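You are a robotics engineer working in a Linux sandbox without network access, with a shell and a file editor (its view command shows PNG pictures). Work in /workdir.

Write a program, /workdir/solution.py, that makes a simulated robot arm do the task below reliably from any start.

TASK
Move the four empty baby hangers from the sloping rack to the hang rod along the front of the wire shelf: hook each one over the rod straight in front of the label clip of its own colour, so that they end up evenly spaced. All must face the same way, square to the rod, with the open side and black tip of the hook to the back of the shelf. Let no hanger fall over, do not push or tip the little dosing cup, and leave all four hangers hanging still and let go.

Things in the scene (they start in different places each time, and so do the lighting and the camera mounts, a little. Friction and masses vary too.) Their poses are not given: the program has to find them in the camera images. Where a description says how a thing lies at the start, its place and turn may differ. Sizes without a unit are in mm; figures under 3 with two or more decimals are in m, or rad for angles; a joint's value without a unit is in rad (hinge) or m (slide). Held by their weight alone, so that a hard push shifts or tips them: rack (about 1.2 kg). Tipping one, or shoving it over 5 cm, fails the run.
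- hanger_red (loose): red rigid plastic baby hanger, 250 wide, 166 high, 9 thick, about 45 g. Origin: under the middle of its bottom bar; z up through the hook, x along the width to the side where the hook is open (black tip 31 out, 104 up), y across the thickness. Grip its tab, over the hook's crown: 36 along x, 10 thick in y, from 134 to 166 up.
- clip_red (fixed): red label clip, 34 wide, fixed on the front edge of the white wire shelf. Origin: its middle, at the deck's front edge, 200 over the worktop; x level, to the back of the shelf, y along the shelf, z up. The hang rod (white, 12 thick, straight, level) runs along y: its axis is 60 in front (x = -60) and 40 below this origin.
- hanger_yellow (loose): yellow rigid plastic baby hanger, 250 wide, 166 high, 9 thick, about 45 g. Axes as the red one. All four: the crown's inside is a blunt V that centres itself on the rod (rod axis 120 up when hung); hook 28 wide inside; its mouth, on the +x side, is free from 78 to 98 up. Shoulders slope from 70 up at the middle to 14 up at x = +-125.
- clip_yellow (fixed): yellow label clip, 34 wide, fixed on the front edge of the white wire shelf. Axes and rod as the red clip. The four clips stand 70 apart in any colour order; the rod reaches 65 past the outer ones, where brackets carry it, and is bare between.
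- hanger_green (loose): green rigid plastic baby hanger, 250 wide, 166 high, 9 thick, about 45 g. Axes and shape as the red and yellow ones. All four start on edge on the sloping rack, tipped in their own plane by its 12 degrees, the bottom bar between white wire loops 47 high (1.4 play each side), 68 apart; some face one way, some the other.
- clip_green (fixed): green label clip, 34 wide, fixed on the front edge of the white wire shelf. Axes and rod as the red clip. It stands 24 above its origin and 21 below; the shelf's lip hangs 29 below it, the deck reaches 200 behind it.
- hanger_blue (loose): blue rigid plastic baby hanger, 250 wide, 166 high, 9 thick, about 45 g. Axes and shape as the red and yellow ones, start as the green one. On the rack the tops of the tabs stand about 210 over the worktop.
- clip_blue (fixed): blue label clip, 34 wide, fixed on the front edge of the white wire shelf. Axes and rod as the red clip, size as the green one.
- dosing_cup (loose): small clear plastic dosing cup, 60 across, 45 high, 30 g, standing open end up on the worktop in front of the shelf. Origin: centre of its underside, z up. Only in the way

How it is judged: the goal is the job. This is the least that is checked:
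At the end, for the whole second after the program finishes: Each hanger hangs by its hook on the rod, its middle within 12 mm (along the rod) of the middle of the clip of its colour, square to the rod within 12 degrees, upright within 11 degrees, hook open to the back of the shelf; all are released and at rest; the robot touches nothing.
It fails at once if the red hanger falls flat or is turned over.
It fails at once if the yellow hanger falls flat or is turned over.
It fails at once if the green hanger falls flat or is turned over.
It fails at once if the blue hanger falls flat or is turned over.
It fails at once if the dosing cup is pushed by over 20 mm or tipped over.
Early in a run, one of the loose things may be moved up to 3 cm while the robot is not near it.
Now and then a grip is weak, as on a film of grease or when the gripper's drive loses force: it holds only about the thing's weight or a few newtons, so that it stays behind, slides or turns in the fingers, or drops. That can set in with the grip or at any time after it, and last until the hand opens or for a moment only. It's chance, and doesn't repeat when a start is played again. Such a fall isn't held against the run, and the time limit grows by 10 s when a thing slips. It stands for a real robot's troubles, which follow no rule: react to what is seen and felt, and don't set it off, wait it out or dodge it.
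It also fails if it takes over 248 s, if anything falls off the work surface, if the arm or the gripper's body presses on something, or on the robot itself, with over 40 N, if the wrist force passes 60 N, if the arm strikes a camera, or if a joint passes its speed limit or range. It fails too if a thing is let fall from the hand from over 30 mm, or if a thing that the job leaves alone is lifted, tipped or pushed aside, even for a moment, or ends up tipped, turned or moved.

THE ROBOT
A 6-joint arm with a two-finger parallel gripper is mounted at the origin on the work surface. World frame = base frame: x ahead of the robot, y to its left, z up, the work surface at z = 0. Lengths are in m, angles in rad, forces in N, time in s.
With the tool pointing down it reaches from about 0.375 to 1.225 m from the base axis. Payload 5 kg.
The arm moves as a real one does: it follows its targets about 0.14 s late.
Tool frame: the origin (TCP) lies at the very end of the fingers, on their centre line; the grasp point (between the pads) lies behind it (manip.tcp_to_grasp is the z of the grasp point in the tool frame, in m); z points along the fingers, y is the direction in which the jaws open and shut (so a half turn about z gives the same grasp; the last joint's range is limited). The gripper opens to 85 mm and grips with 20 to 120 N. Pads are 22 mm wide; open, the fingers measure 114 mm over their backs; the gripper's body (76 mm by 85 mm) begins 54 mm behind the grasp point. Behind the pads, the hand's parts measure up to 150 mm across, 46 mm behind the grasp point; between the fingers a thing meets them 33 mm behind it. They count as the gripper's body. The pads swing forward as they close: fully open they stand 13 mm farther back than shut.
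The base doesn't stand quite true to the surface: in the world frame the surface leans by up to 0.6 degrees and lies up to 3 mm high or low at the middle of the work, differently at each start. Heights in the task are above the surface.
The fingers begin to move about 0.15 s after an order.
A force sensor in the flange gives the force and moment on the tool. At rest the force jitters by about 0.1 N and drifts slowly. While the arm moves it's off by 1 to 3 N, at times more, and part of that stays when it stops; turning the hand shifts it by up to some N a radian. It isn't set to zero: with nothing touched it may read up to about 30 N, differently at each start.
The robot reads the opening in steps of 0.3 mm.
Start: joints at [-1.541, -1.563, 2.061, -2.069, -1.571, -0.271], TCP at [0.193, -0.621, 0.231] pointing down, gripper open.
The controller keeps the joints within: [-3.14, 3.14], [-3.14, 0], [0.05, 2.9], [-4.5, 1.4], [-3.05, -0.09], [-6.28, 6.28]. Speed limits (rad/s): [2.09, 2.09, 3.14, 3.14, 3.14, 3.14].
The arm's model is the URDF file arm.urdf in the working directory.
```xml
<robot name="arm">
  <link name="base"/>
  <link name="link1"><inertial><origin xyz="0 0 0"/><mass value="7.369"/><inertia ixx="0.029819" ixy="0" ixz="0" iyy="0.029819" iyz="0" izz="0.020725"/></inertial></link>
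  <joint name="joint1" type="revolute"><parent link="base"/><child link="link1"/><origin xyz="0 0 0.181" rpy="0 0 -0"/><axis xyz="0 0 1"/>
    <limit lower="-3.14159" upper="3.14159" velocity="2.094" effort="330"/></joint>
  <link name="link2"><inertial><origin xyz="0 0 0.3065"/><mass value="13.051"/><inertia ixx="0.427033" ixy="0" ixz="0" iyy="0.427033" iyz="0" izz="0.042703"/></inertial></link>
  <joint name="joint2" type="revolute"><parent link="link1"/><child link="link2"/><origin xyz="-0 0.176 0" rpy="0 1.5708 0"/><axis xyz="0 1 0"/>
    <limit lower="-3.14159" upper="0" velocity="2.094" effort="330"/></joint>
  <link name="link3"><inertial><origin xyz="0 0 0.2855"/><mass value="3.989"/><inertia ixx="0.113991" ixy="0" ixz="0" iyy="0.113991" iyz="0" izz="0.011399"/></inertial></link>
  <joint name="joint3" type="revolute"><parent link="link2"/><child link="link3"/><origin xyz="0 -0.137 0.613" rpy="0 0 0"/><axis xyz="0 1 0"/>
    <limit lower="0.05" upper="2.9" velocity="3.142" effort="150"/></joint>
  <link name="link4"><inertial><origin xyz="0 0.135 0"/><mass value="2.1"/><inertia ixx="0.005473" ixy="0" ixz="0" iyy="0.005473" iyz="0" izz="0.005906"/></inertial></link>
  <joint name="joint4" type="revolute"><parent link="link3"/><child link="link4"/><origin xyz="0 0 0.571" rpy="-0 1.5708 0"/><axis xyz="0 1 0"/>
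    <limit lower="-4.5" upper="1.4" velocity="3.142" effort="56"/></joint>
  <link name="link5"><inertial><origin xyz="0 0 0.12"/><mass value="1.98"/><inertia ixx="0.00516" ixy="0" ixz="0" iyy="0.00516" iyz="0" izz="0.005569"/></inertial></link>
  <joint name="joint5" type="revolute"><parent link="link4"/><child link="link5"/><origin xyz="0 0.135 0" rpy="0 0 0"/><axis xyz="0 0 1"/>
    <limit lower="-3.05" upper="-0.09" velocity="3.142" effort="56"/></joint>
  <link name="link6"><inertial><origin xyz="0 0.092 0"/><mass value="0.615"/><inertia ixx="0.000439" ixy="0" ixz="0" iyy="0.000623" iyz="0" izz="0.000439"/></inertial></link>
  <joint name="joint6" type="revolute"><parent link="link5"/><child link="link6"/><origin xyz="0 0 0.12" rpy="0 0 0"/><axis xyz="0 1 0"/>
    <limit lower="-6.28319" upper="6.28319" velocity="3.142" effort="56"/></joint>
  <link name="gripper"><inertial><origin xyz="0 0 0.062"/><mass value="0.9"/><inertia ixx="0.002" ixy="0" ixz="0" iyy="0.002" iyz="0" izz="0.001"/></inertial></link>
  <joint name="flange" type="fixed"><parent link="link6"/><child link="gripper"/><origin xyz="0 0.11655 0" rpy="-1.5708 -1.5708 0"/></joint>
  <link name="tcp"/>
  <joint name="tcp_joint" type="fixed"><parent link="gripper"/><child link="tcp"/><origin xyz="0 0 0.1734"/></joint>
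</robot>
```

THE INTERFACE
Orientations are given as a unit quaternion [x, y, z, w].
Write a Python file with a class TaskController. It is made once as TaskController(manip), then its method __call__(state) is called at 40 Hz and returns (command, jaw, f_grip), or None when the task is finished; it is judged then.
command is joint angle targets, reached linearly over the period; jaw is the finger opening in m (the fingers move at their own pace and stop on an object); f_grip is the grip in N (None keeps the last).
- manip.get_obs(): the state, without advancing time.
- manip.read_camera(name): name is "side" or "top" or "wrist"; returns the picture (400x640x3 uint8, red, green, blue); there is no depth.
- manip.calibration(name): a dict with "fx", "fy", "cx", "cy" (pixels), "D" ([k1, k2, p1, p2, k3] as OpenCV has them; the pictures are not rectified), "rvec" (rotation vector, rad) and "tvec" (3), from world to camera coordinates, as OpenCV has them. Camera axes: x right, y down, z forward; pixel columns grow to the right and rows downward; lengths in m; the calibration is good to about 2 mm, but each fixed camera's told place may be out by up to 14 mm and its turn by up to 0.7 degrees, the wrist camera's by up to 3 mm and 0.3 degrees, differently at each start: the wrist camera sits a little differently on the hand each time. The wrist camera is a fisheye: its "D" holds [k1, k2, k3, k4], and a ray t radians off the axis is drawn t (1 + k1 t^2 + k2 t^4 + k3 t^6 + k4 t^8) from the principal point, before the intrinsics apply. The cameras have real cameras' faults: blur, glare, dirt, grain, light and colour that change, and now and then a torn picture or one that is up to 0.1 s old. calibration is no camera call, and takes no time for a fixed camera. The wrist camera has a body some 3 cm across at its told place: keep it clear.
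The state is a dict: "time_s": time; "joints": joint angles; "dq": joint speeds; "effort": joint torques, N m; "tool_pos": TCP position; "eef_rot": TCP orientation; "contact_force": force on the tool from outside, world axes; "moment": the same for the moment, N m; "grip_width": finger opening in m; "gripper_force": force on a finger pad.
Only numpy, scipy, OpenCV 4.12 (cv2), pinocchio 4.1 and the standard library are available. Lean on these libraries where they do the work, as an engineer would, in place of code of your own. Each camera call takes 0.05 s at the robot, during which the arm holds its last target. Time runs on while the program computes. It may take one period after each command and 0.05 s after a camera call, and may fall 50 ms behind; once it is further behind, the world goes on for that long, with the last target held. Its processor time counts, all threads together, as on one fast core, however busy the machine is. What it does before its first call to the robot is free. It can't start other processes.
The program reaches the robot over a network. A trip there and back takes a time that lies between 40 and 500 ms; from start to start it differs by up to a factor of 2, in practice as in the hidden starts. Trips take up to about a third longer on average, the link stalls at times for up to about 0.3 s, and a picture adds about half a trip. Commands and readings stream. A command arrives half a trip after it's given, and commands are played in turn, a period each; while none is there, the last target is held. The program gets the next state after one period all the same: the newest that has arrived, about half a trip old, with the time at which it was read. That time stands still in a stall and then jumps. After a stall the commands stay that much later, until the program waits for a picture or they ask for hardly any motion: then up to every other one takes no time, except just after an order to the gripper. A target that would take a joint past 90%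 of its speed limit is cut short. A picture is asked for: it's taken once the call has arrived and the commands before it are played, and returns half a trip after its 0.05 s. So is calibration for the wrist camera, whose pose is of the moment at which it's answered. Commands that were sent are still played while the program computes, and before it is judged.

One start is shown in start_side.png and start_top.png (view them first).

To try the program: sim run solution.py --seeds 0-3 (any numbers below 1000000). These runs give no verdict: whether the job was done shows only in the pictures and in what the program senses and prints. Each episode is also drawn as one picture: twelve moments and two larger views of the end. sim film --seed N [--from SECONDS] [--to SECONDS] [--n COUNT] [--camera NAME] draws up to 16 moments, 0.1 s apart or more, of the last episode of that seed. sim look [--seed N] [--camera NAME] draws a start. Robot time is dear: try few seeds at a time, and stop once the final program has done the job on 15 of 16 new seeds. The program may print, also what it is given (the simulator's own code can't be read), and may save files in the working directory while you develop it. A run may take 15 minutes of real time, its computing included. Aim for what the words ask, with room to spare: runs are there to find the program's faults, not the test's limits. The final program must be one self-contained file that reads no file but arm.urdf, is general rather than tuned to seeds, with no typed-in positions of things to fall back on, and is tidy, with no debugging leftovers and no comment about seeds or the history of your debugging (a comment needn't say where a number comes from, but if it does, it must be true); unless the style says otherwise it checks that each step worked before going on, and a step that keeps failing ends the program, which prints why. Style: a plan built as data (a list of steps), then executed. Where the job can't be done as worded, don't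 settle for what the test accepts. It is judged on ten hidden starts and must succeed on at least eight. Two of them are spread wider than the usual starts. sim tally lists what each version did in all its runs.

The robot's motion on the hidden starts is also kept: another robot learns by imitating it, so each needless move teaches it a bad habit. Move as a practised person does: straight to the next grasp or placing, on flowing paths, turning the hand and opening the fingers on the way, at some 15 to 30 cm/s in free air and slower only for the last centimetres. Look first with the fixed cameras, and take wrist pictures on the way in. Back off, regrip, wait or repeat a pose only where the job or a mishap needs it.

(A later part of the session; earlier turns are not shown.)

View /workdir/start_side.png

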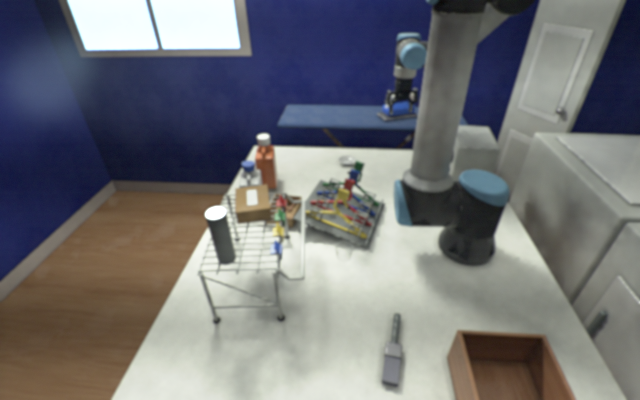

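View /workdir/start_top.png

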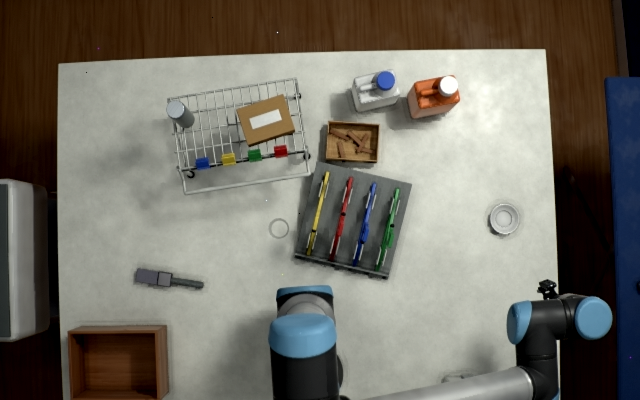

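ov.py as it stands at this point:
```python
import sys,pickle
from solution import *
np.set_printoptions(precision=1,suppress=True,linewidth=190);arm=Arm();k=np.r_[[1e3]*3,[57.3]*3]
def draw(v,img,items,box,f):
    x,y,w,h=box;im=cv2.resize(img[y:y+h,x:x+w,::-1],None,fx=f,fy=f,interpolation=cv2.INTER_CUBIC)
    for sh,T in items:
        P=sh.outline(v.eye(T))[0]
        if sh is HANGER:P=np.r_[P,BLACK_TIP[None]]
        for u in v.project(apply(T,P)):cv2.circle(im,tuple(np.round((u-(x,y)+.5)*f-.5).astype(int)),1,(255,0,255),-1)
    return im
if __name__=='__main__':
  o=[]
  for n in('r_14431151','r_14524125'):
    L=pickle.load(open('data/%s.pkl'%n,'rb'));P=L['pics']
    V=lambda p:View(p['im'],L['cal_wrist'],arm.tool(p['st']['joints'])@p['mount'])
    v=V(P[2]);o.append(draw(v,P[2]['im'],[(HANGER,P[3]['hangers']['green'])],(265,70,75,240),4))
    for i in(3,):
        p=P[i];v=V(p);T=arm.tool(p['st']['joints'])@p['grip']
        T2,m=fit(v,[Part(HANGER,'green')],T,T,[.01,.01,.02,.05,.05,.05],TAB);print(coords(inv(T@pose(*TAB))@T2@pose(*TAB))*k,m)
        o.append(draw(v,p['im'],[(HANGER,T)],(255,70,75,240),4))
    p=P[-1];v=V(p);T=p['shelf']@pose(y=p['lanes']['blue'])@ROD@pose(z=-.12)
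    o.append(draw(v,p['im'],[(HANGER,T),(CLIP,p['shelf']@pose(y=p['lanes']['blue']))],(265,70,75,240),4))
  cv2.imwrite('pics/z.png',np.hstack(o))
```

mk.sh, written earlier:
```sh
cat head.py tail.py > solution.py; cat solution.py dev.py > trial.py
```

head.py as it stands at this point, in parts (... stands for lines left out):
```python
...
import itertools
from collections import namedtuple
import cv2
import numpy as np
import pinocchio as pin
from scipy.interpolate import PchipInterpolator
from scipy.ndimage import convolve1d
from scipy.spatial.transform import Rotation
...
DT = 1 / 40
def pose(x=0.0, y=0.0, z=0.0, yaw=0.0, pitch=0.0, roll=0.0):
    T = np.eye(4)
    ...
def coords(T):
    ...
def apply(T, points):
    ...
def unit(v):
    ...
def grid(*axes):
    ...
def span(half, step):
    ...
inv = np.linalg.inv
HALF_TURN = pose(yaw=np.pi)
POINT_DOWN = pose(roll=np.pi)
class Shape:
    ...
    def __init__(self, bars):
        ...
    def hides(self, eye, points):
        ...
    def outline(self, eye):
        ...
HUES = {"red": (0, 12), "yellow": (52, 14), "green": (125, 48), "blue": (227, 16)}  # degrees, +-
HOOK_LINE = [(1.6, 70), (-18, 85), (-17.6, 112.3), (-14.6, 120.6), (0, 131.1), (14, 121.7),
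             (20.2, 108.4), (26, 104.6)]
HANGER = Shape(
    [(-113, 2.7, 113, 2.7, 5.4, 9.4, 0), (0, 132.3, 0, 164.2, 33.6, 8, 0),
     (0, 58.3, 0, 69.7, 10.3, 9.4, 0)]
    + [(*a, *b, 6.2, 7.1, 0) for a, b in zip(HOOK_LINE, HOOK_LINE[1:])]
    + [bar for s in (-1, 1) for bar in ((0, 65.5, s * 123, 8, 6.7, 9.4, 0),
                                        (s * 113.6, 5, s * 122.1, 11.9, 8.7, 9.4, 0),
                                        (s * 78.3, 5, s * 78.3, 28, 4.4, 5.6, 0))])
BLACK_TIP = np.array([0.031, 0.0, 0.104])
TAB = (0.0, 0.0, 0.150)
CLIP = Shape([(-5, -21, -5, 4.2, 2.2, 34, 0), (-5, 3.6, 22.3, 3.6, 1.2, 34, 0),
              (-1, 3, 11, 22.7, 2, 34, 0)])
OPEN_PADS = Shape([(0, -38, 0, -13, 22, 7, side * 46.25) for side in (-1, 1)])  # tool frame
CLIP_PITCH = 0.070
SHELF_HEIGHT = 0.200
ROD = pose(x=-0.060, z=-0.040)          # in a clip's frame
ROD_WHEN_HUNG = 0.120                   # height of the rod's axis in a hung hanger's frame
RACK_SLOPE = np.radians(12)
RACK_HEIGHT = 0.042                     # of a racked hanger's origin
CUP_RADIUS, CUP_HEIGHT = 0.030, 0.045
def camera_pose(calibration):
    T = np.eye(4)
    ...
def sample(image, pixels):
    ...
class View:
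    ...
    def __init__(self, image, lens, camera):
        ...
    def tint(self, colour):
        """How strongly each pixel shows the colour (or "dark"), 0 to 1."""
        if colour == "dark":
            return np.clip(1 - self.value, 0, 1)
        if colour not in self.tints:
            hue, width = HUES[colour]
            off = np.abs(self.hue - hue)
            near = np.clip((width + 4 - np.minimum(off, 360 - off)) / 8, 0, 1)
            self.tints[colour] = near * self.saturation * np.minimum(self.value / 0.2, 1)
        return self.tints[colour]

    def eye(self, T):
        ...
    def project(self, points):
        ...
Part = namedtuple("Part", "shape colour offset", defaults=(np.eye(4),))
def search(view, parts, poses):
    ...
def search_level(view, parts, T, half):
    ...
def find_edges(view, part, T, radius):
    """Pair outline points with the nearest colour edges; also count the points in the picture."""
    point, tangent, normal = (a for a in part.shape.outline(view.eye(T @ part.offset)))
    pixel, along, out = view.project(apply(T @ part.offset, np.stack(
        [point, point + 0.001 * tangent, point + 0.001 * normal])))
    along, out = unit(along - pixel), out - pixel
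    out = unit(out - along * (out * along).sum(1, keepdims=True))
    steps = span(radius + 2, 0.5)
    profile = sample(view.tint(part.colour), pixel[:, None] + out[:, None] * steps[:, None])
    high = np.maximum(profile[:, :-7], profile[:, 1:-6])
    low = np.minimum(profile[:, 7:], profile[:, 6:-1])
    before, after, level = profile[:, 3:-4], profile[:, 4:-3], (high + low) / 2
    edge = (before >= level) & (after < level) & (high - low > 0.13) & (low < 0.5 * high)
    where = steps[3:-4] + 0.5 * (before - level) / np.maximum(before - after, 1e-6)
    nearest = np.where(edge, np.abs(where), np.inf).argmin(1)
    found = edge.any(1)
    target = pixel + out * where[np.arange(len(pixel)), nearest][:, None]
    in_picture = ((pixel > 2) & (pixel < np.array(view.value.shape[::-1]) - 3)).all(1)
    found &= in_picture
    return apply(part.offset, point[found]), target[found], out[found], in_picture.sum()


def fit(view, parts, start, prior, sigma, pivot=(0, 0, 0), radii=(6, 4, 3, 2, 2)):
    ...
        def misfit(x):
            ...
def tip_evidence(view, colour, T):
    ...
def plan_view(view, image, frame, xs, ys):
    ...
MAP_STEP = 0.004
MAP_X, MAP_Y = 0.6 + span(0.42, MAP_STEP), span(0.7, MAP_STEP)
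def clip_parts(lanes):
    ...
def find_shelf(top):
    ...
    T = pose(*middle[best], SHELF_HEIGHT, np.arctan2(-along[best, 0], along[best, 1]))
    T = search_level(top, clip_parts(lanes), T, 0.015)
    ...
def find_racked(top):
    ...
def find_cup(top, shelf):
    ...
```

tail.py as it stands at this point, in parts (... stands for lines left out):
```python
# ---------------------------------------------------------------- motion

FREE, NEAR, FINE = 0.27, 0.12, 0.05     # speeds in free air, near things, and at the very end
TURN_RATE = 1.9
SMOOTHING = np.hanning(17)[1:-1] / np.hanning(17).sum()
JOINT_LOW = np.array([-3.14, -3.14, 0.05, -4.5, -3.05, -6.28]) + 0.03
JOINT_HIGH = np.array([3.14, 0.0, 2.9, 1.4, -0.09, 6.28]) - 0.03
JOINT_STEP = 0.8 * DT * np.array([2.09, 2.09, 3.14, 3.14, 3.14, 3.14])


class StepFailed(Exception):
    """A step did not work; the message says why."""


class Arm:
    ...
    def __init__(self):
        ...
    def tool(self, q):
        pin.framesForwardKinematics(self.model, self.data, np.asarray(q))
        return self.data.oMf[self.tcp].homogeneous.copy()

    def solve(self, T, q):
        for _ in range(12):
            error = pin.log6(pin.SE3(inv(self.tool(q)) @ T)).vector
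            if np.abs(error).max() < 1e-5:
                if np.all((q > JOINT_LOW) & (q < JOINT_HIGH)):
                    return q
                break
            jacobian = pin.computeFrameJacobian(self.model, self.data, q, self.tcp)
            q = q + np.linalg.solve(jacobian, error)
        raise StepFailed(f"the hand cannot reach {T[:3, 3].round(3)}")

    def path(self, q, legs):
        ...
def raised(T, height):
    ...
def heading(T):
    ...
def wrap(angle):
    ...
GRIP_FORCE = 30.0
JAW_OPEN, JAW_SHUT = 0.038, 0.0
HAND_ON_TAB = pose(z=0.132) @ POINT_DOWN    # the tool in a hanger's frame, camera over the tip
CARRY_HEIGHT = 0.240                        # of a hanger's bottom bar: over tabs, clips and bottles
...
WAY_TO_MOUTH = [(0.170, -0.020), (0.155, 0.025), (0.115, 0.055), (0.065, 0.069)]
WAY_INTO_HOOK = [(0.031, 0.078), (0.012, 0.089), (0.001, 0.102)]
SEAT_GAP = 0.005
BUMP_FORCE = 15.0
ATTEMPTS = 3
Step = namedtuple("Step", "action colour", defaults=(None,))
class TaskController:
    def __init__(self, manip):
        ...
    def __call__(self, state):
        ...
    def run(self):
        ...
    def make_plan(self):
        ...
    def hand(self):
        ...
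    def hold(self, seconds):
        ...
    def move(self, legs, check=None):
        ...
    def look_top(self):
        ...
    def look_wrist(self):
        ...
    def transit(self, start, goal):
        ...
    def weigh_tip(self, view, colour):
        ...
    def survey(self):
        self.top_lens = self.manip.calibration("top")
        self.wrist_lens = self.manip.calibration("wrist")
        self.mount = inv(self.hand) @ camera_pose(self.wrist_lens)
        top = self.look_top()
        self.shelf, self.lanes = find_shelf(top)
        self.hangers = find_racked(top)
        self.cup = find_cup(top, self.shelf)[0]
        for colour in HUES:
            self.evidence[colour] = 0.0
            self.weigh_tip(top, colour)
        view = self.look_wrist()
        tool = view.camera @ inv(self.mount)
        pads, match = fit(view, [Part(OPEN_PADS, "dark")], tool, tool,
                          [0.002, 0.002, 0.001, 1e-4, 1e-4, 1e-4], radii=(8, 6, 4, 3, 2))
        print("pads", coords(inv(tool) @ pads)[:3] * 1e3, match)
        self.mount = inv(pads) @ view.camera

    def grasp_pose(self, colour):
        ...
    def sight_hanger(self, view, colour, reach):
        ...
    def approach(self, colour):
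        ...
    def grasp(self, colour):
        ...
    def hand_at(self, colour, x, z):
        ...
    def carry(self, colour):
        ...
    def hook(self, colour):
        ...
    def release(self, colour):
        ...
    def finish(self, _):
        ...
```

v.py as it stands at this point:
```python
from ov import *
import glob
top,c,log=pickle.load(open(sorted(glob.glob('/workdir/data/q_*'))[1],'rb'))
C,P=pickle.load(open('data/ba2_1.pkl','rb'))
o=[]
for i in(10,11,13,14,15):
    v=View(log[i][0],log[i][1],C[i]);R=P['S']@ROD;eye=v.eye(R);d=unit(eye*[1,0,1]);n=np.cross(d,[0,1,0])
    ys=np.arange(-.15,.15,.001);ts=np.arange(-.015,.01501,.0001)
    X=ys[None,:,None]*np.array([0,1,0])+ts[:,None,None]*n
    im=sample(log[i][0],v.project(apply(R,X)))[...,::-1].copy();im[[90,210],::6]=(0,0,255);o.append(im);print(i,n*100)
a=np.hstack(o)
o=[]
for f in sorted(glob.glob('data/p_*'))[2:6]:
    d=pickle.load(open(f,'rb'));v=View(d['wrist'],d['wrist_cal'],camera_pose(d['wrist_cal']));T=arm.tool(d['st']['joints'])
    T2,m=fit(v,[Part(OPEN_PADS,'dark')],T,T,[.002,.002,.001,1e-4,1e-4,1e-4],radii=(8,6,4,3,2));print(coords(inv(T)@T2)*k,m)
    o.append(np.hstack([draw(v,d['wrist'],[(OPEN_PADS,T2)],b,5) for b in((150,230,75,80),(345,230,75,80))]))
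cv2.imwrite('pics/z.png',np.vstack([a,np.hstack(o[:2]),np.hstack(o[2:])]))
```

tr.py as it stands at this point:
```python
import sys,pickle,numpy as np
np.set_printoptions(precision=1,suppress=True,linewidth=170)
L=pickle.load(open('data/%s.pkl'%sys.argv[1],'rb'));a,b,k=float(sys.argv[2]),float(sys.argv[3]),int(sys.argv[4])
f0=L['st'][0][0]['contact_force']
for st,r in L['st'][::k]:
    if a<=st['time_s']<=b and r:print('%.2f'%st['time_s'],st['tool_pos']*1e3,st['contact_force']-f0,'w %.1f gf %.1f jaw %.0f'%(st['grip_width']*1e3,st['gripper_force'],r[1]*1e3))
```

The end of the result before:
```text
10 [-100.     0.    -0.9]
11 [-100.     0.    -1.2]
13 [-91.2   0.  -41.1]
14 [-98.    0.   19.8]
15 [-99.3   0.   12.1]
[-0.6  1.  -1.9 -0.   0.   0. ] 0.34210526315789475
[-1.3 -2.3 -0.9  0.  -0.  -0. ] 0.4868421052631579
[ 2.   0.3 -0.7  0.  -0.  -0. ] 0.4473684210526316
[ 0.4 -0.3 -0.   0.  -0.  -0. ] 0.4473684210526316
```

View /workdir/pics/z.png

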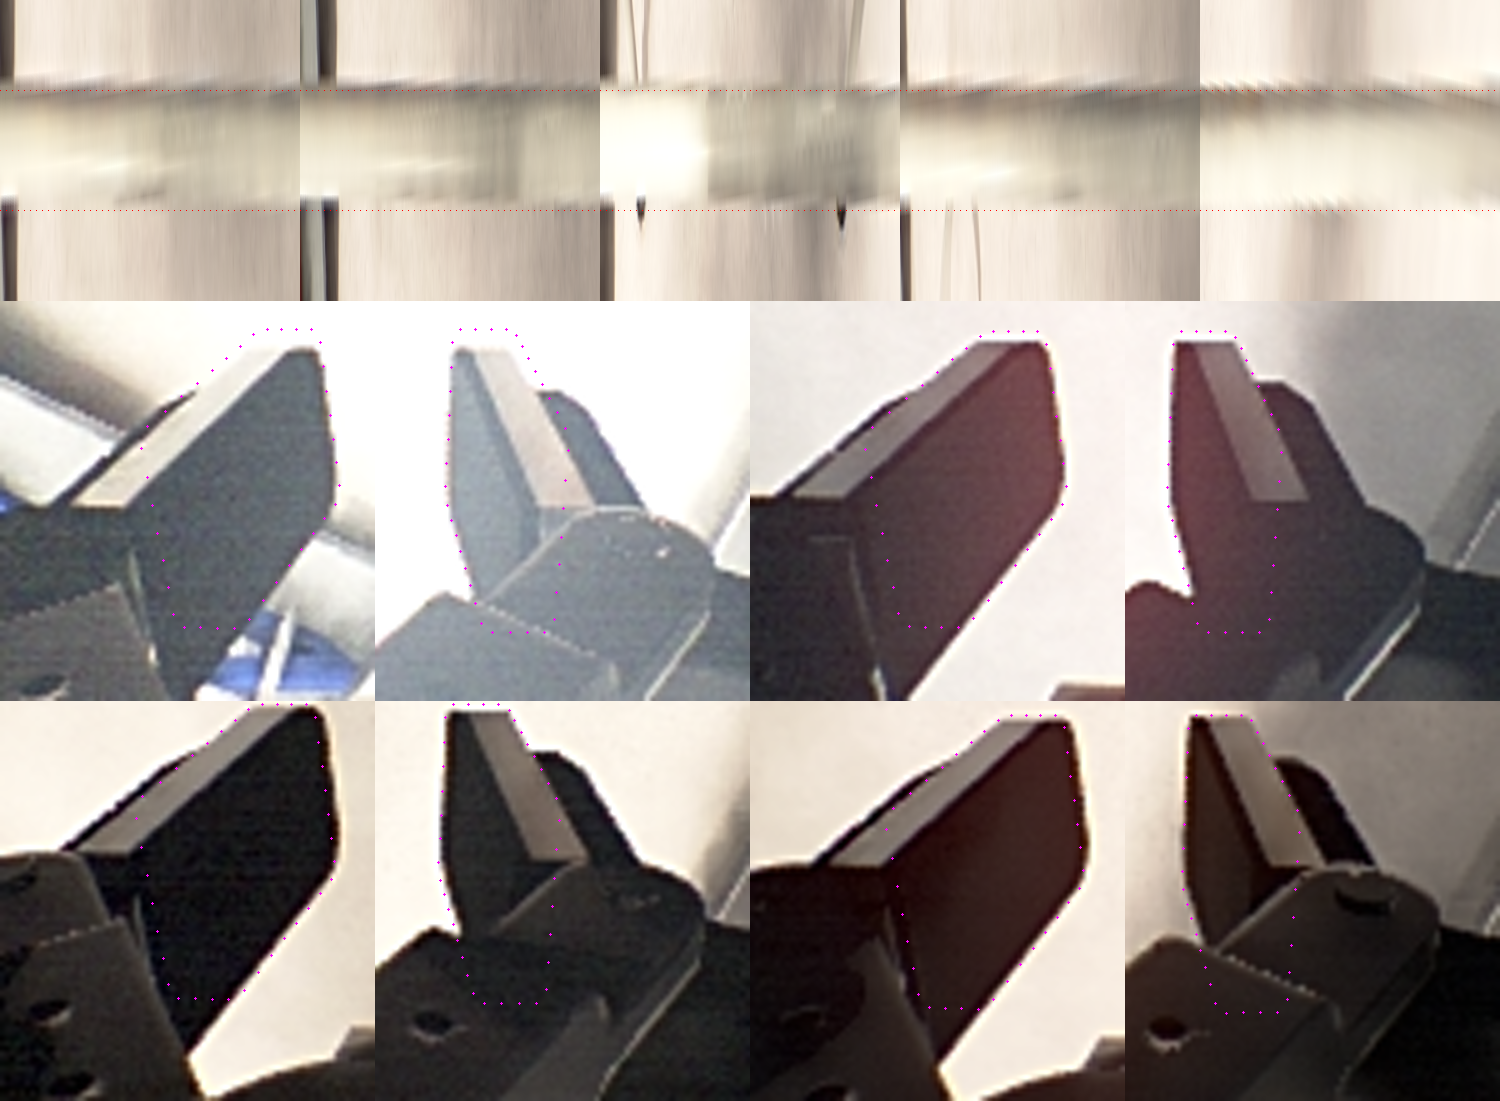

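```bash
cd /workdir; export OMP_NUM_THREADS=1 OPENBLAS_NUM_THREADS=1; python3 - <<'E'
s=open('head.py').read()
s=s.replace("""Shape([(-5, -21, -5, 4.2, 2.2, 34, 0), (-5, 3.6, 22.3, 3.6, 1.2, 34, 0),
              (-1, 3, 11, 22.7, 2, 34, 0)])""","""Shape([(-6, -21, -6, 4.2, 2.2, 34, 0), (-6, 3.6, 21.3, 3.6, 1.2, 34, 0),
              (-2, 3, 10, 22.7, 2, 34, 0)])""")
s=s.replace("return np.clip(1 - self.value, 0, 1)","return np.tanh(np.maximum(cv2.dilate(self.value, np.ones((9, 9))) / self.value - 1.05, 0) / 0.3)")
s=s.replace("near * self.saturation * np.minimum(self.value / 0.2, 1)","near * np.tanh(self.saturation * np.minimum(self.value / 0.2, 1) / 0.45)")
s=s.replace("(high - low > 0.13)","(high - low > 0.2)")
open('head.py','w').write(s)
s=open('tail.py').read()
s=s.replace("np.asarray(q))","q + JOINT_ZERO)").replace("self.data, q, self.tcp)","self.data, q + JOINT_ZERO, self.tcp)")
s=s.replace("JOINT_STEP =","JOINT_ZERO = np.array([0, 0, 0, 0, 0, 0.0135])   # from a multi-view calibration with the wrist camera\nJOINT_STEP =")
s=s.replace("inv(self.hand) @ camera_pose","inv(self.arm.tool(self.q - JOINT_ZERO)) @ camera_pose")
open('tail.py','w').write(s)
E
sh mk.sh; cat > v.py <<'E'
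from ov import *
import glob
o=[];X=[]
for f in sorted(glob.glob('data/p_*')):
    d=pickle.load(open(f,'rb'));v=View(d['wrist'],d['wrist_cal'],camera_pose(d['wrist_cal']));T=arm.tool(d['st']['joints']-JOINT_ZERO)
    T2,m=fit(v,[Part(OPEN_PADS,'dark')],T,T,[.002,.002,.002,1e-4,1e-4,1e-4],radii=(8,6,4,3,2));print(coords(inv(T)@T2)*k,m);X.append(coords(inv(T)@T2)*k)
    o.append(np.hstack([draw(v,d['wrist'],[(OPEN_PADS,T2)],b,5) for b in((150,230,75,70),(345,230,75,70))]))
print(np.mean(X,0))
cv2.imwrite('pics/z.png',np.vstack([np.hstack(o[i:i+2]) for i in(0,2,4,6)]))
E
python3 v.py; cat > rep.py <<'E'
from ov import *
for n in sys.argv[1:]:
    L=pickle.load(open('data/%s.pkl'%n,'rb'));P=[p for p in L['pics'] if p['name']=='wrist'];print(n)
    M=P[0]['mount'];v=View(P[0]['im'],L['cal_wrist'],M);T,m=fit(v,[Part(OPEN_PADS,'dark')],np.eye(4),np.eye(4),[.002,.002,.002,1e-4,1e-4,1e-4],radii=(8,6,4,3,2));M=inv(T)@M;print(T[:3,3]*1e3)
    V=lambda p:View(p['im'],L['cal_wrist'],arm.tool(p['st']['joints'])@M)
    st=L['st'];cl=[i for i in range(1,len(st)-1) if st[i][1][1]!=st[i-1][1][1]]
    for j in range(4):
        a,b=P[1+2*j],P[2+2*j];hand=arm.tool(st[cl[2*j]][1][0] if 0 else st[[i for i in cl if st[i][1][1]==0][j]][1][0])
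        c=min(HUES,key=lambda c:np.linalg.norm((b['hangers'][c]-hand)[:2,3]));T=b['hangers'][c]
        T,m=fit(V(a),[Part(HANGER,c)],T,T,[0.01, 0.01, 0.006, 0.03, 0.008, 0.02]);G=inv(hand)@T
        tool=arm.tool(b['st']['joints']);T2,m2=fit(V(b),[Part(HANGER,c)],tool@G,tool@G,[.005,.002,.01,.02,.05,.02],TAB)
        S=P[3+2*j]['shelf'];S,m3=fit(V(b),clip_parts(b['lanes']),S,S,[0.005, 0.005, 0.004, 0.02, 0.006, 0.006])
        if m3>.4:SS=S
        rel=arm.tool(st[[i for i in cl if st[i][1][1]>0 and st[i-1][1][1]==0][j]][1][0])
        print('  %-6s'%c,coords(T)*k,'%.2f'%m,'inhand',coords(inv(tool@G@pose(*TAB))@T2@pose(*TAB))*k,'%.2f'%m2,'shelf',coords(S)*k,'%.2f'%m3,'rod at release',apply(inv(rel@G),(SS@pose(y=b['lanes'][c])@ROD)[:3,3])*1e3)
    p=P[-1];v=V(p);S,m=fit(v,clip_parts(p['lanes']),SS,SS,[0.005, 0.005, 0.004, 0.02, 0.006, 0.006]);o=[]
    for c,y in p['lanes'].items():
        R=SS@pose(y=y)@ROD;T=R@pose(z=-.12)
        T,m=fit(v,[Part(HANGER,c)],T,T,[.005,.01,.005,.05,.05,.03],(0,0,.12),(8,6,4,3,2,2));o.append('%s%.2f'%(coords(inv(R)@T@pose(z=.12))*k,m))
    print('  ',coords(S)*k,*o)
E
python3 rep.py r_14431151 r_14524125 r_14517614 r_14521778 r_14524489
```

View /workdir/pics/z.png

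```text
[-2.2 -0.1 -2.8  0.   0.  -0. ] 0.5394736842105263
[-0.1 -0.2 -2.8  0.  -0.  -0. ] 0.5394736842105263
[-2.9  1.1 -1.8 -0.   0.   0. ] 0.3157894736842105
[-1.5 -2.3 -2.2  0.  -0.  -0. ] 0.5
[ 1.9  0.3 -0.4  0.  -0.  -0. ] 0.4342105263157895
[ 0.1 -0.5  0.8 -0.  -0.  -0. ] 0.47368421052631576
[-0.6  0.5 -2.4  0.  -0.  -0. ] 0.5789473684210527
[-1.3 -0.8 -0.7 -0.  -0.   0. ] 0.42105263157894735
[-0.8 -0.3 -1.5  0.  -0.  -0. ]
r_14431151
[-2.4  1.  -2. ]
  green  [ 444.6 -290.2   40.5  -22.8  -11.5    0.8] 0.90 inhand [-0.4  0.3 -0.5  0.2 -0.4  0.1] 0.56 shelf [667.5 149.9 201.7   7.   -0.    0.4] 0.75 rod at release [ -1.   -1.5 119.7]
  red    [ 470.3 -228.2   40.4  -23.   -11.5    0.8] 0.86 inhand [ 0.9 -0.1  2.   0.4  0.5  0.2] 0.57 shelf [667.5 150.  201.    7.   -0.2   0.5] 0.72 rod at release [ -0.3  -1.7 118.3]
  yellow [ 418.  -354.8   39.4  156.6   11.5   -0.9] 0.76 inhand [-0.1 -0.9  0.6  0.2 -0.   0.1] 0.63 shelf [664.1 149.5 201.1   5.6  -0.1   0.5] 0.23 rod at release [  3.3  -0.3 119.3]
  blue   [ 390.8 -419.6   39.2  157.3   11.6   -0.2] 0.91 inhand [-0.8  0.5 -5.5  0.1 -0.3  0.3] 0.55 shelf [667.4 150.1 201.8   6.8  -0.2   0.7] 0.71 rod at release [  0.9  -1.4 115.7]
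   [667.  150.2 202.3   6.9  -0.    0.6] [-2.8  4.3 -2.9  0.3 -0.3 -0.3]0.53 [-1.4 -0.3 -0.5  0.2 -0.   0.3]0.68 [-1.9  2.5 -1.1 -0.1  0.8  0.1]0.67 [-2.1  2.   0.5  0.1  0.3 -0.3]0.69
r_14524125
[ 0.1 -0.5  0.9]
  green  [ 499.2 -241.5   43.3   -7.8  -11.6    0.1] 0.93 inhand [-1.7  0.7 -3.7  0.2 -0.6 -0.3] 0.58 shelf [565.2 150.5 200.    0.1   0.   -0.1] 0.75 rod at release [ -0.7  -1.2 114.6]
  red    [ 517.6 -107.7   41.2   -8.   -11.5   -0. ] 0.94 inhand [-0.1  0.1 -0.9  0.4  0.1 -0.1] 0.54 shelf [564.7 150.3 200.5   0.3   0.2   0.3] 0.83 rod at release [ -0.3  -1.6 115.3]
  yellow [ 508.3 -175.1   41.4  172.1   11.7   -0. ] 0.97 inhand [ 1.7 -1.4 -7.4  0.   1.3  0.2] 0.61 shelf [564.6 151.2 201.2   1.    0.    0.1] 0.33 rod at release [  1.1  -0.3 116. ]
  blue   [ 489.4 -311.2   43.1  172.1   11.7    0.1] 0.94 inhand [-0.5 -0.2 -0.4  0.2 -0.1  0. ] 0.59 shelf [565.1 150.3 199.4   0.4   0.1  -0.2] 0.74 rod at release [  0.8  -1.7 111.9]
   [564.8 150.4 199.6   0.2   0.1  -0.2] [-2.7 -2.  -3.2 -0.  -0.2  0.7]0.64 [ 2.2 -1.2  0.7 -0.   4.7  0.7]0.44 [-1.7 -0.  -0.   0.1 -0.1  0.6]0.81 [-1.9  2.6  1.2  1.3 -0.2  1. ]0.69
r_14517614
[ 1.9  0.3 -0.2]
  red    [498.1 -59.3  35.9 -12.1 -11.8   0.2] 0.86 inhand [ 1.5 -1.3  2.3 -0.1  0.6  0.3] 0.58 shelf [559.5 324.3 199.8   4.   -0.1   0.4] 0.83 rod at release [  1.4  -2.1 119. ]
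  green  [ 470.3 -194.7   37.1  -12.4  -11.7    0.5] 0.91 inhand [-0.1 -0.7 -0.2  0.1 -0.1  0.2] 0.58 shelf [560.2 324.6 200.1   4.2   0.    0.9] 0.70 rod at release [  0.8  -1.6 113.8]
  yellow [ 484.4 -127.1   36.   167.7   12.1   -0.4] 0.93 inhand [-0.7  0.2 -2.2 -0.1  0.2  0. ] 0.64 shelf [561.4 326.4 198.1   4.4  -0.    0.4] 0.07 rod at release [  1.9   0.3 115.8]
  blue   [ 456.5 -261.3   36.3  167.9   11.7   -0.7] 0.90 inhand [-4.6  0.8 -6.1 -0.1 -1.8 -0.4] 0.57 shelf [559.7 324.5 199.3   4.1   0.1   0.3] 0.81 rod at release [  0.6  -1.8 114.6]
   [559.4 324.8 199.9   4.1  -0.    0.5] [-2.8  2.2 -1.6 -0.2 -0.5 -0. ]0.69 [-2.6  0.  -1.5  0.2 -0.1  0.6]0.79 [-1.6 -0.6 -0.6  0.1 -0.7  0.2]0.81 [-1.6  2.4  2.   0.4 -0.6  0. ]0.79
r_14521778
[-0.5  0.5 -3.2]
  green  [ 571.6 -129.6   41.9    1.8  -11.4    0.3] 0.92 inhand [-0.5  0.1 -0.6  0.2  0.2  0. ] 0.53 shelf [657.2 272.7 199.8  13.   -0.1   0. ] 0.77 rod at release [ -1.1  -1.4 113.4]
  red    [567.1   4.2  41.    1.6 -11.5   0.2] 0.91 inhand [-0.5  0.5 -2.5  0.2  0.  -0.1] 0.53 shelf [657.7 273.  200.2  13.2   0.2   0.5] 0.87 rod at release [ -0.5  -1.4 113.9]
  yellow [ 573.7 -198.8   39.4 -178.3   11.7   -0.2] 0.97 inhand [ 0.5 -1.4 -3.6  0.1  0.8  0.4] 0.62 shelf [655.8 273.  202.5  14.    0.    0.2] 0.06 rod at release [  4.   -0.4 115. ]
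  blue   [ 570.7  -64.1   40.1 -178.2   11.5   -0.2] 0.87 inhand [ 1.4 -0.8  5.2 -0.   0.7  0.4] 0.52 shelf [657.4 273.2 200.1  13.2  -0.    0.7] 0.83 rod at release [  1.1  -1.4 111.6]
   [657.  273.1 200.7  13.    0.    0.6] [-2.9  2.1 -0.7 -0.7  0.1 -0.4]0.55 [-3.3  5.1 -4.1 -0.9 -0.5 -0.9]0.46 [-1.1  2.7  0.7 -0.3  0.4 -0.5]0.56 [-2.6  2.4  1.3 -0.4 -0.  -0.6]0.84
r_14524489
[-1.3 -0.9 -0.6]
  red    [ 403.1 -305.9   35.8  -17.8  -12.3    0. ] 0.94 inhand [ 0.9  0.3 -0.4 -0.2  1.1 -0.2] 0.41 shelf [609.7 268.9 203.2   3.5   0.1   0.5] 0.81 rod at release [  1.8  -2.3 115.9]
  green  [ 422.8 -243.8   38.5  -18.2  -12.2    0.2] 0.97 inhand [ 1.7 -0.2  2.4  0.1  0.8  0.3] 0.57 shelf [609.9 268.8 202.9   3.3   0.1  -0.2] 0.78 rod at release [  0.9  -1.9 112.8]
  yellow [ 360.2 -437.2   37.1  161.9   12.1   -0.1] 0.97 inhand [ 1.6 -1.  -4.4  0.  -1.2  0.3] 0.61 shelf [610.7 270.6 203.3   4.2   0.    0. ] 0.00 rod at release [ -1.2   0.  113. ]
  blue   [ 380.1 -373.1   38.4  161.9   12.2   -0.6] 0.91 inhand [ 0.3  0.6 -0.6  0.3  0.  -0.2] 0.55 shelf [610.4 268.8 202.8   3.5   0.2   0.7] 0.76 rod at release [  0.2  -1.3 113.2]
   [609.2 268.9 202.9   3.2   0.2   0.8] [-2.9 -0.1 -1.8 -0.2 -1.2  0.2]0.80 [-2.9  1.7 -0.2 -0.2 -0.5 -0.4]0.70 [-0.1 -2.4  5.7  0.5  1.1  0.2]0.66 [-2.2  2.3  2.1 -0.1 -0.4 -0.7]0.86
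```

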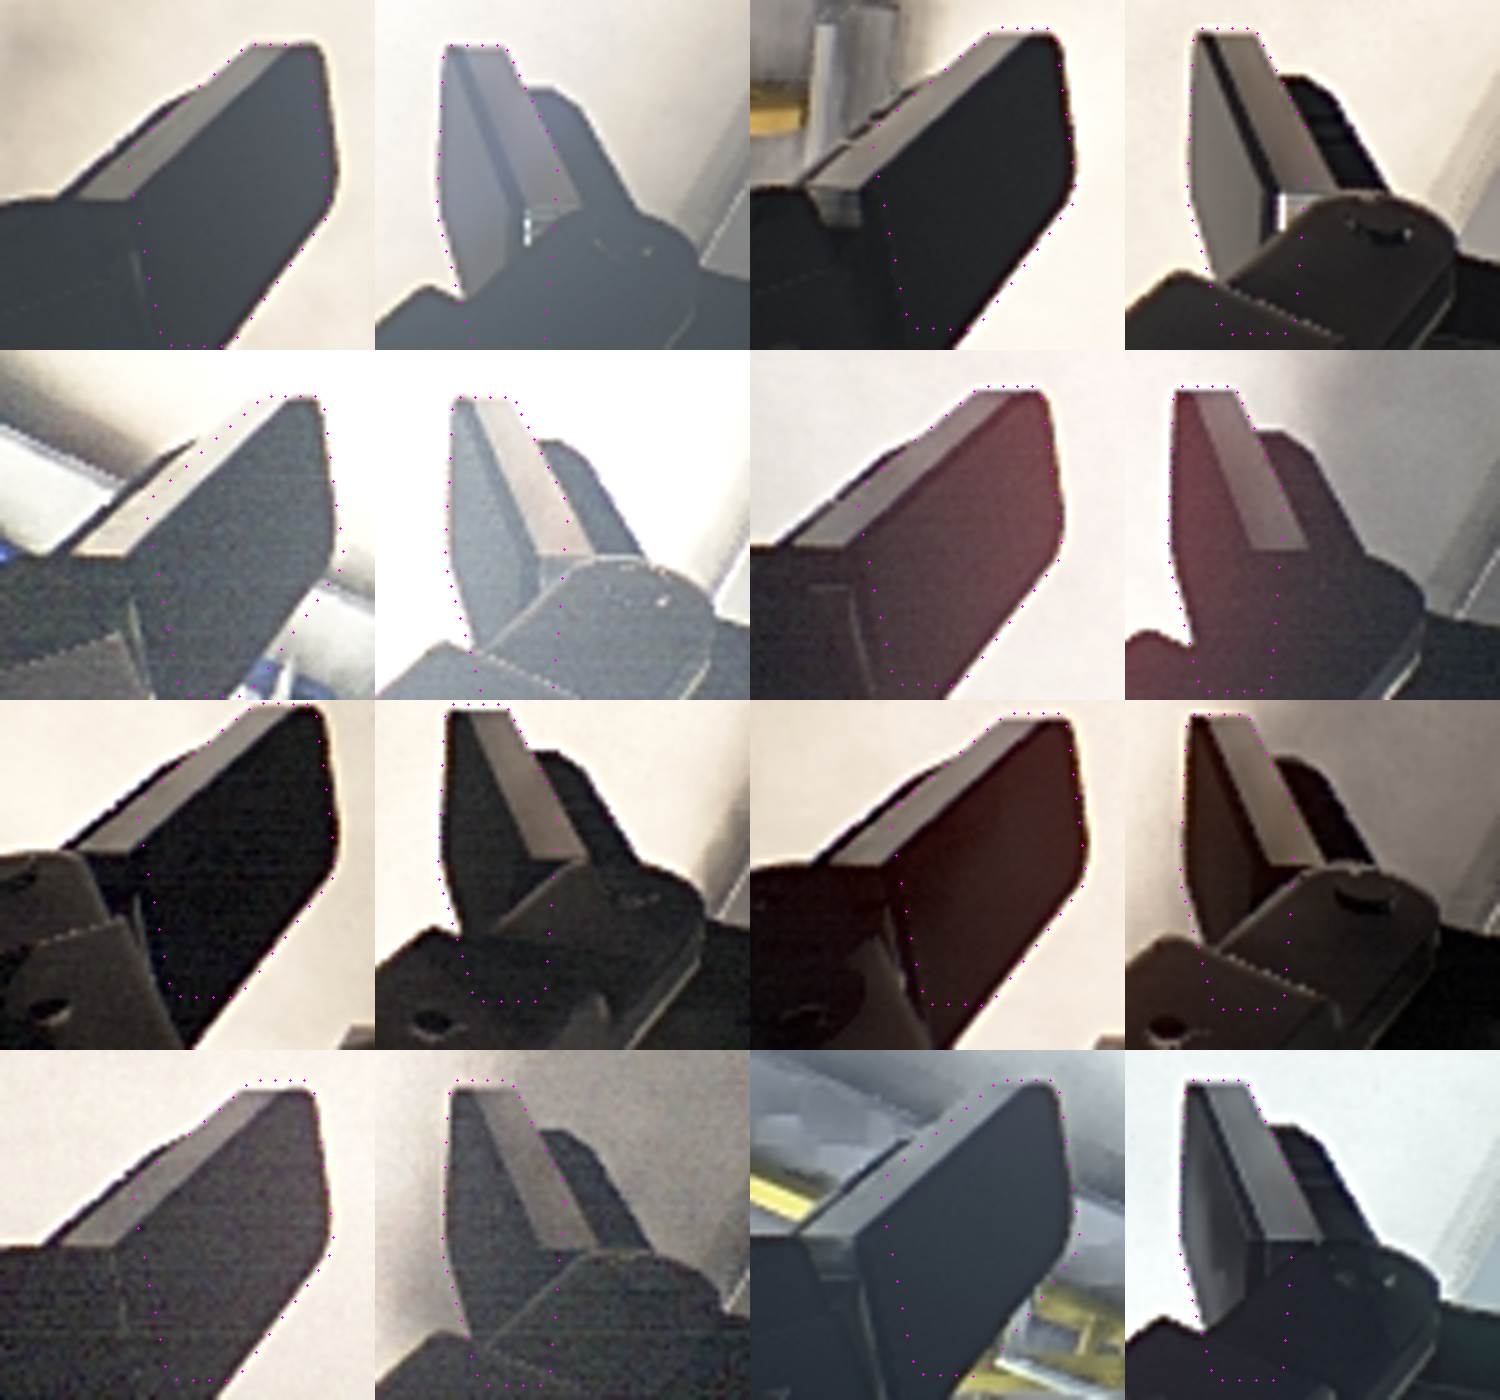

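```bash
cd /workdir; export OMP_NUM_THREADS=1; cat > v.py <<'E'
from ov import *
o=[]
for n in ('r_14431151','r_14524125','r_14517614'):
    L=pickle.load(open('data/%s.pkl'%n,'rb'));P=L['pics']
    o.append(np.hstack([cv2.resize(P[i]['im'][165:310,255:330,::-1],None,fx=4,fy=4,interpolation=cv2.INTER_CUBIC) for i in(3,5,7,9)]))
    print([round(P[i]['st']['grip_width']*1e3,1) for i in(3,5,7,9)])
a=np.vstack(o)
for y in range(0,len(a),40):a[y,::4]=(0,0,255)
cv2.imwrite('pics/z.png',a)
E
python3 v.py; python3 tr.py r_14431151 40.3 43 3
```

View /workdir/pics/z.png

```text
[9.4, 9.4, 9.4, 9.4]
[9.8, 9.8, 9.8, 9.8]
[9.4, 9.4, 9.4, 9.8]
40.36 [ 358.1 -404.8  218.7] [  4.6 -16.    2.2] w 38.0 gf 0.0 jaw 38
40.43 [ 359.8 -405.8  210.1] [  3.7 -15.8   2.2] w 38.0 gf 0.0 jaw 38
40.51 [ 361.6 -406.7  201.3] [  4.5 -17.2   2. ] w 38.0 gf 0.0 jaw 38
40.58 [ 362.9 -407.3  193.9] [  4.6 -15.6   1.9] w 38.0 gf 0.0 jaw 38
40.65 [ 364.3 -407.9  186.5] [  4.1 -16.8   2.5] w 38.0 gf 0.0 jaw 38
40.74 [ 365.6 -408.4  179.3] [  4.  -16.2   2.2] w 38.0 gf 0.0 jaw 38
40.82 [ 366.5 -408.8  174.9] [  4.  -15.9   1.9] w 38.0 gf 0.0 jaw 0
40.88 [ 367.1 -409.   171.9] [  3.2 -16.    2.3] w 38.0 gf 0.0 jaw 0
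40.96 [ 367.5 -409.2  169.7] [  4.  -16.7   1.8] w 38.0 gf 0.0 jaw 0
41.03 [ 367.7 -409.3  168.5] [  3.8 -16.1   2. ] w 38.0 gf 0.0 jaw 0
41.11 [ 367.8 -409.4  168.1] [  4.1 -16.2   2. ] w 38.0 gf 0.0 jaw 0
41.18 [ 367.9 -409.4  167.9] [  4.3 -16.2   1.8] w 35.6 gf 0.0 jaw 0
41.25 [ 367.9 -409.4  167.9] [  4.4 -16.1   1.6] w 25.8 gf 0.0 jaw 0
41.33 [ 367.9 -409.4  167.9] [  4.4 -16.1   1.9] w 13.6 gf 0.0 jaw 0
41.41 [ 367.9 -409.5  168. ] [  4.2 -14.6   4.4] w 9.8 gf 33.3 jaw 0
41.47 [ 367.9 -409.4  168. ] [  4.3 -14.6   4.5] w 9.8 gf 33.3 jaw 0
41.57 [ 368.  -409.4  168. ] [  4.3 -14.7   4.4] w 9.8 gf 33.3 jaw 0
41.64 [ 368.  -409.4  167.9] [  4.1 -14.7   4.4] w 9.8 gf 33.3 jaw 0
41.71 [ 368.  -409.5  168. ] [  4.4 -15.    3.6] w 9.8 gf 33.2 jaw 0
41.79 [ 367.9 -409.3  168.1] [  4.3 -15.4   1.3] w 9.8 gf 32.9 jaw 0
41.86 [ 367.9 -409.2  168.8] [  4.1 -15.9   1.2] w 9.8 gf 32.9 jaw 0
41.91 [ 367.9 -409.2  169.9] [  4.5 -16.    0.8] w 9.8 gf 32.9 jaw 0
42.01 [ 367.9 -409.2  174.6] [  4.6 -16.   -0.5] w 9.8 gf 32.9 jaw 0
42.08 [ 367.8 -409.2  180.1] [  5.1 -15.4   0.3] w 9.8 gf 32.9 jaw 0
42.16 [ 367.8 -409.3  189.7] [  4.6 -16.5   0.2] w 9.8 gf 32.9 jaw 0
42.20 [ 367.8 -409.3  195.7] [  5.1 -14.6   0.1] w 9.8 gf 32.9 jaw 0
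42.29 [ 368.  -409.4  211.6] [  5.  -16.7   0.3] w 9.8 gf 32.9 jaw 0
42.38 [ 368.7 -409.1  230.8] [  2.9 -16.3  -0.6] w 9.8 gf 32.9 jaw 0
42.47 [ 370.8 -408.3  251.5] [  2.4 -17.8  -1.7] w 9.8 gf 32.9 jaw 0
42.54 [ 374.1 -406.8  272.8] [  1.6 -17.7   0.1] w 9.8 gf 32.9 jaw 0
42.60 [ 377.6 -405.1  290.2] [  3.8 -16.9   0.5] w 9.8 gf 32.8 jaw 0
42.68 [ 383.4 -401.8  314.3] [  6.4 -16.    1.1] w 9.8 gf 32.9 jaw 0
42.77 [ 389.  -397.5  334.7] [  5.4 -17.    0.1] w 9.8 gf 32.9 jaw 0
42.83 [ 392.8 -393.2  346.7] [  6.3 -16.9   0.2] w 9.8 gf 32.9 jaw 0
42.88 [ 395.1 -389.1  353.2] [  4.9 -16.1  -0.6] w 9.8 gf 32.9 jaw 0
42.99 [ 399.1 -376.9  362.3] [  5.7 -15.8  -0.2] w 9.8 gf 32.9 jaw 0
```

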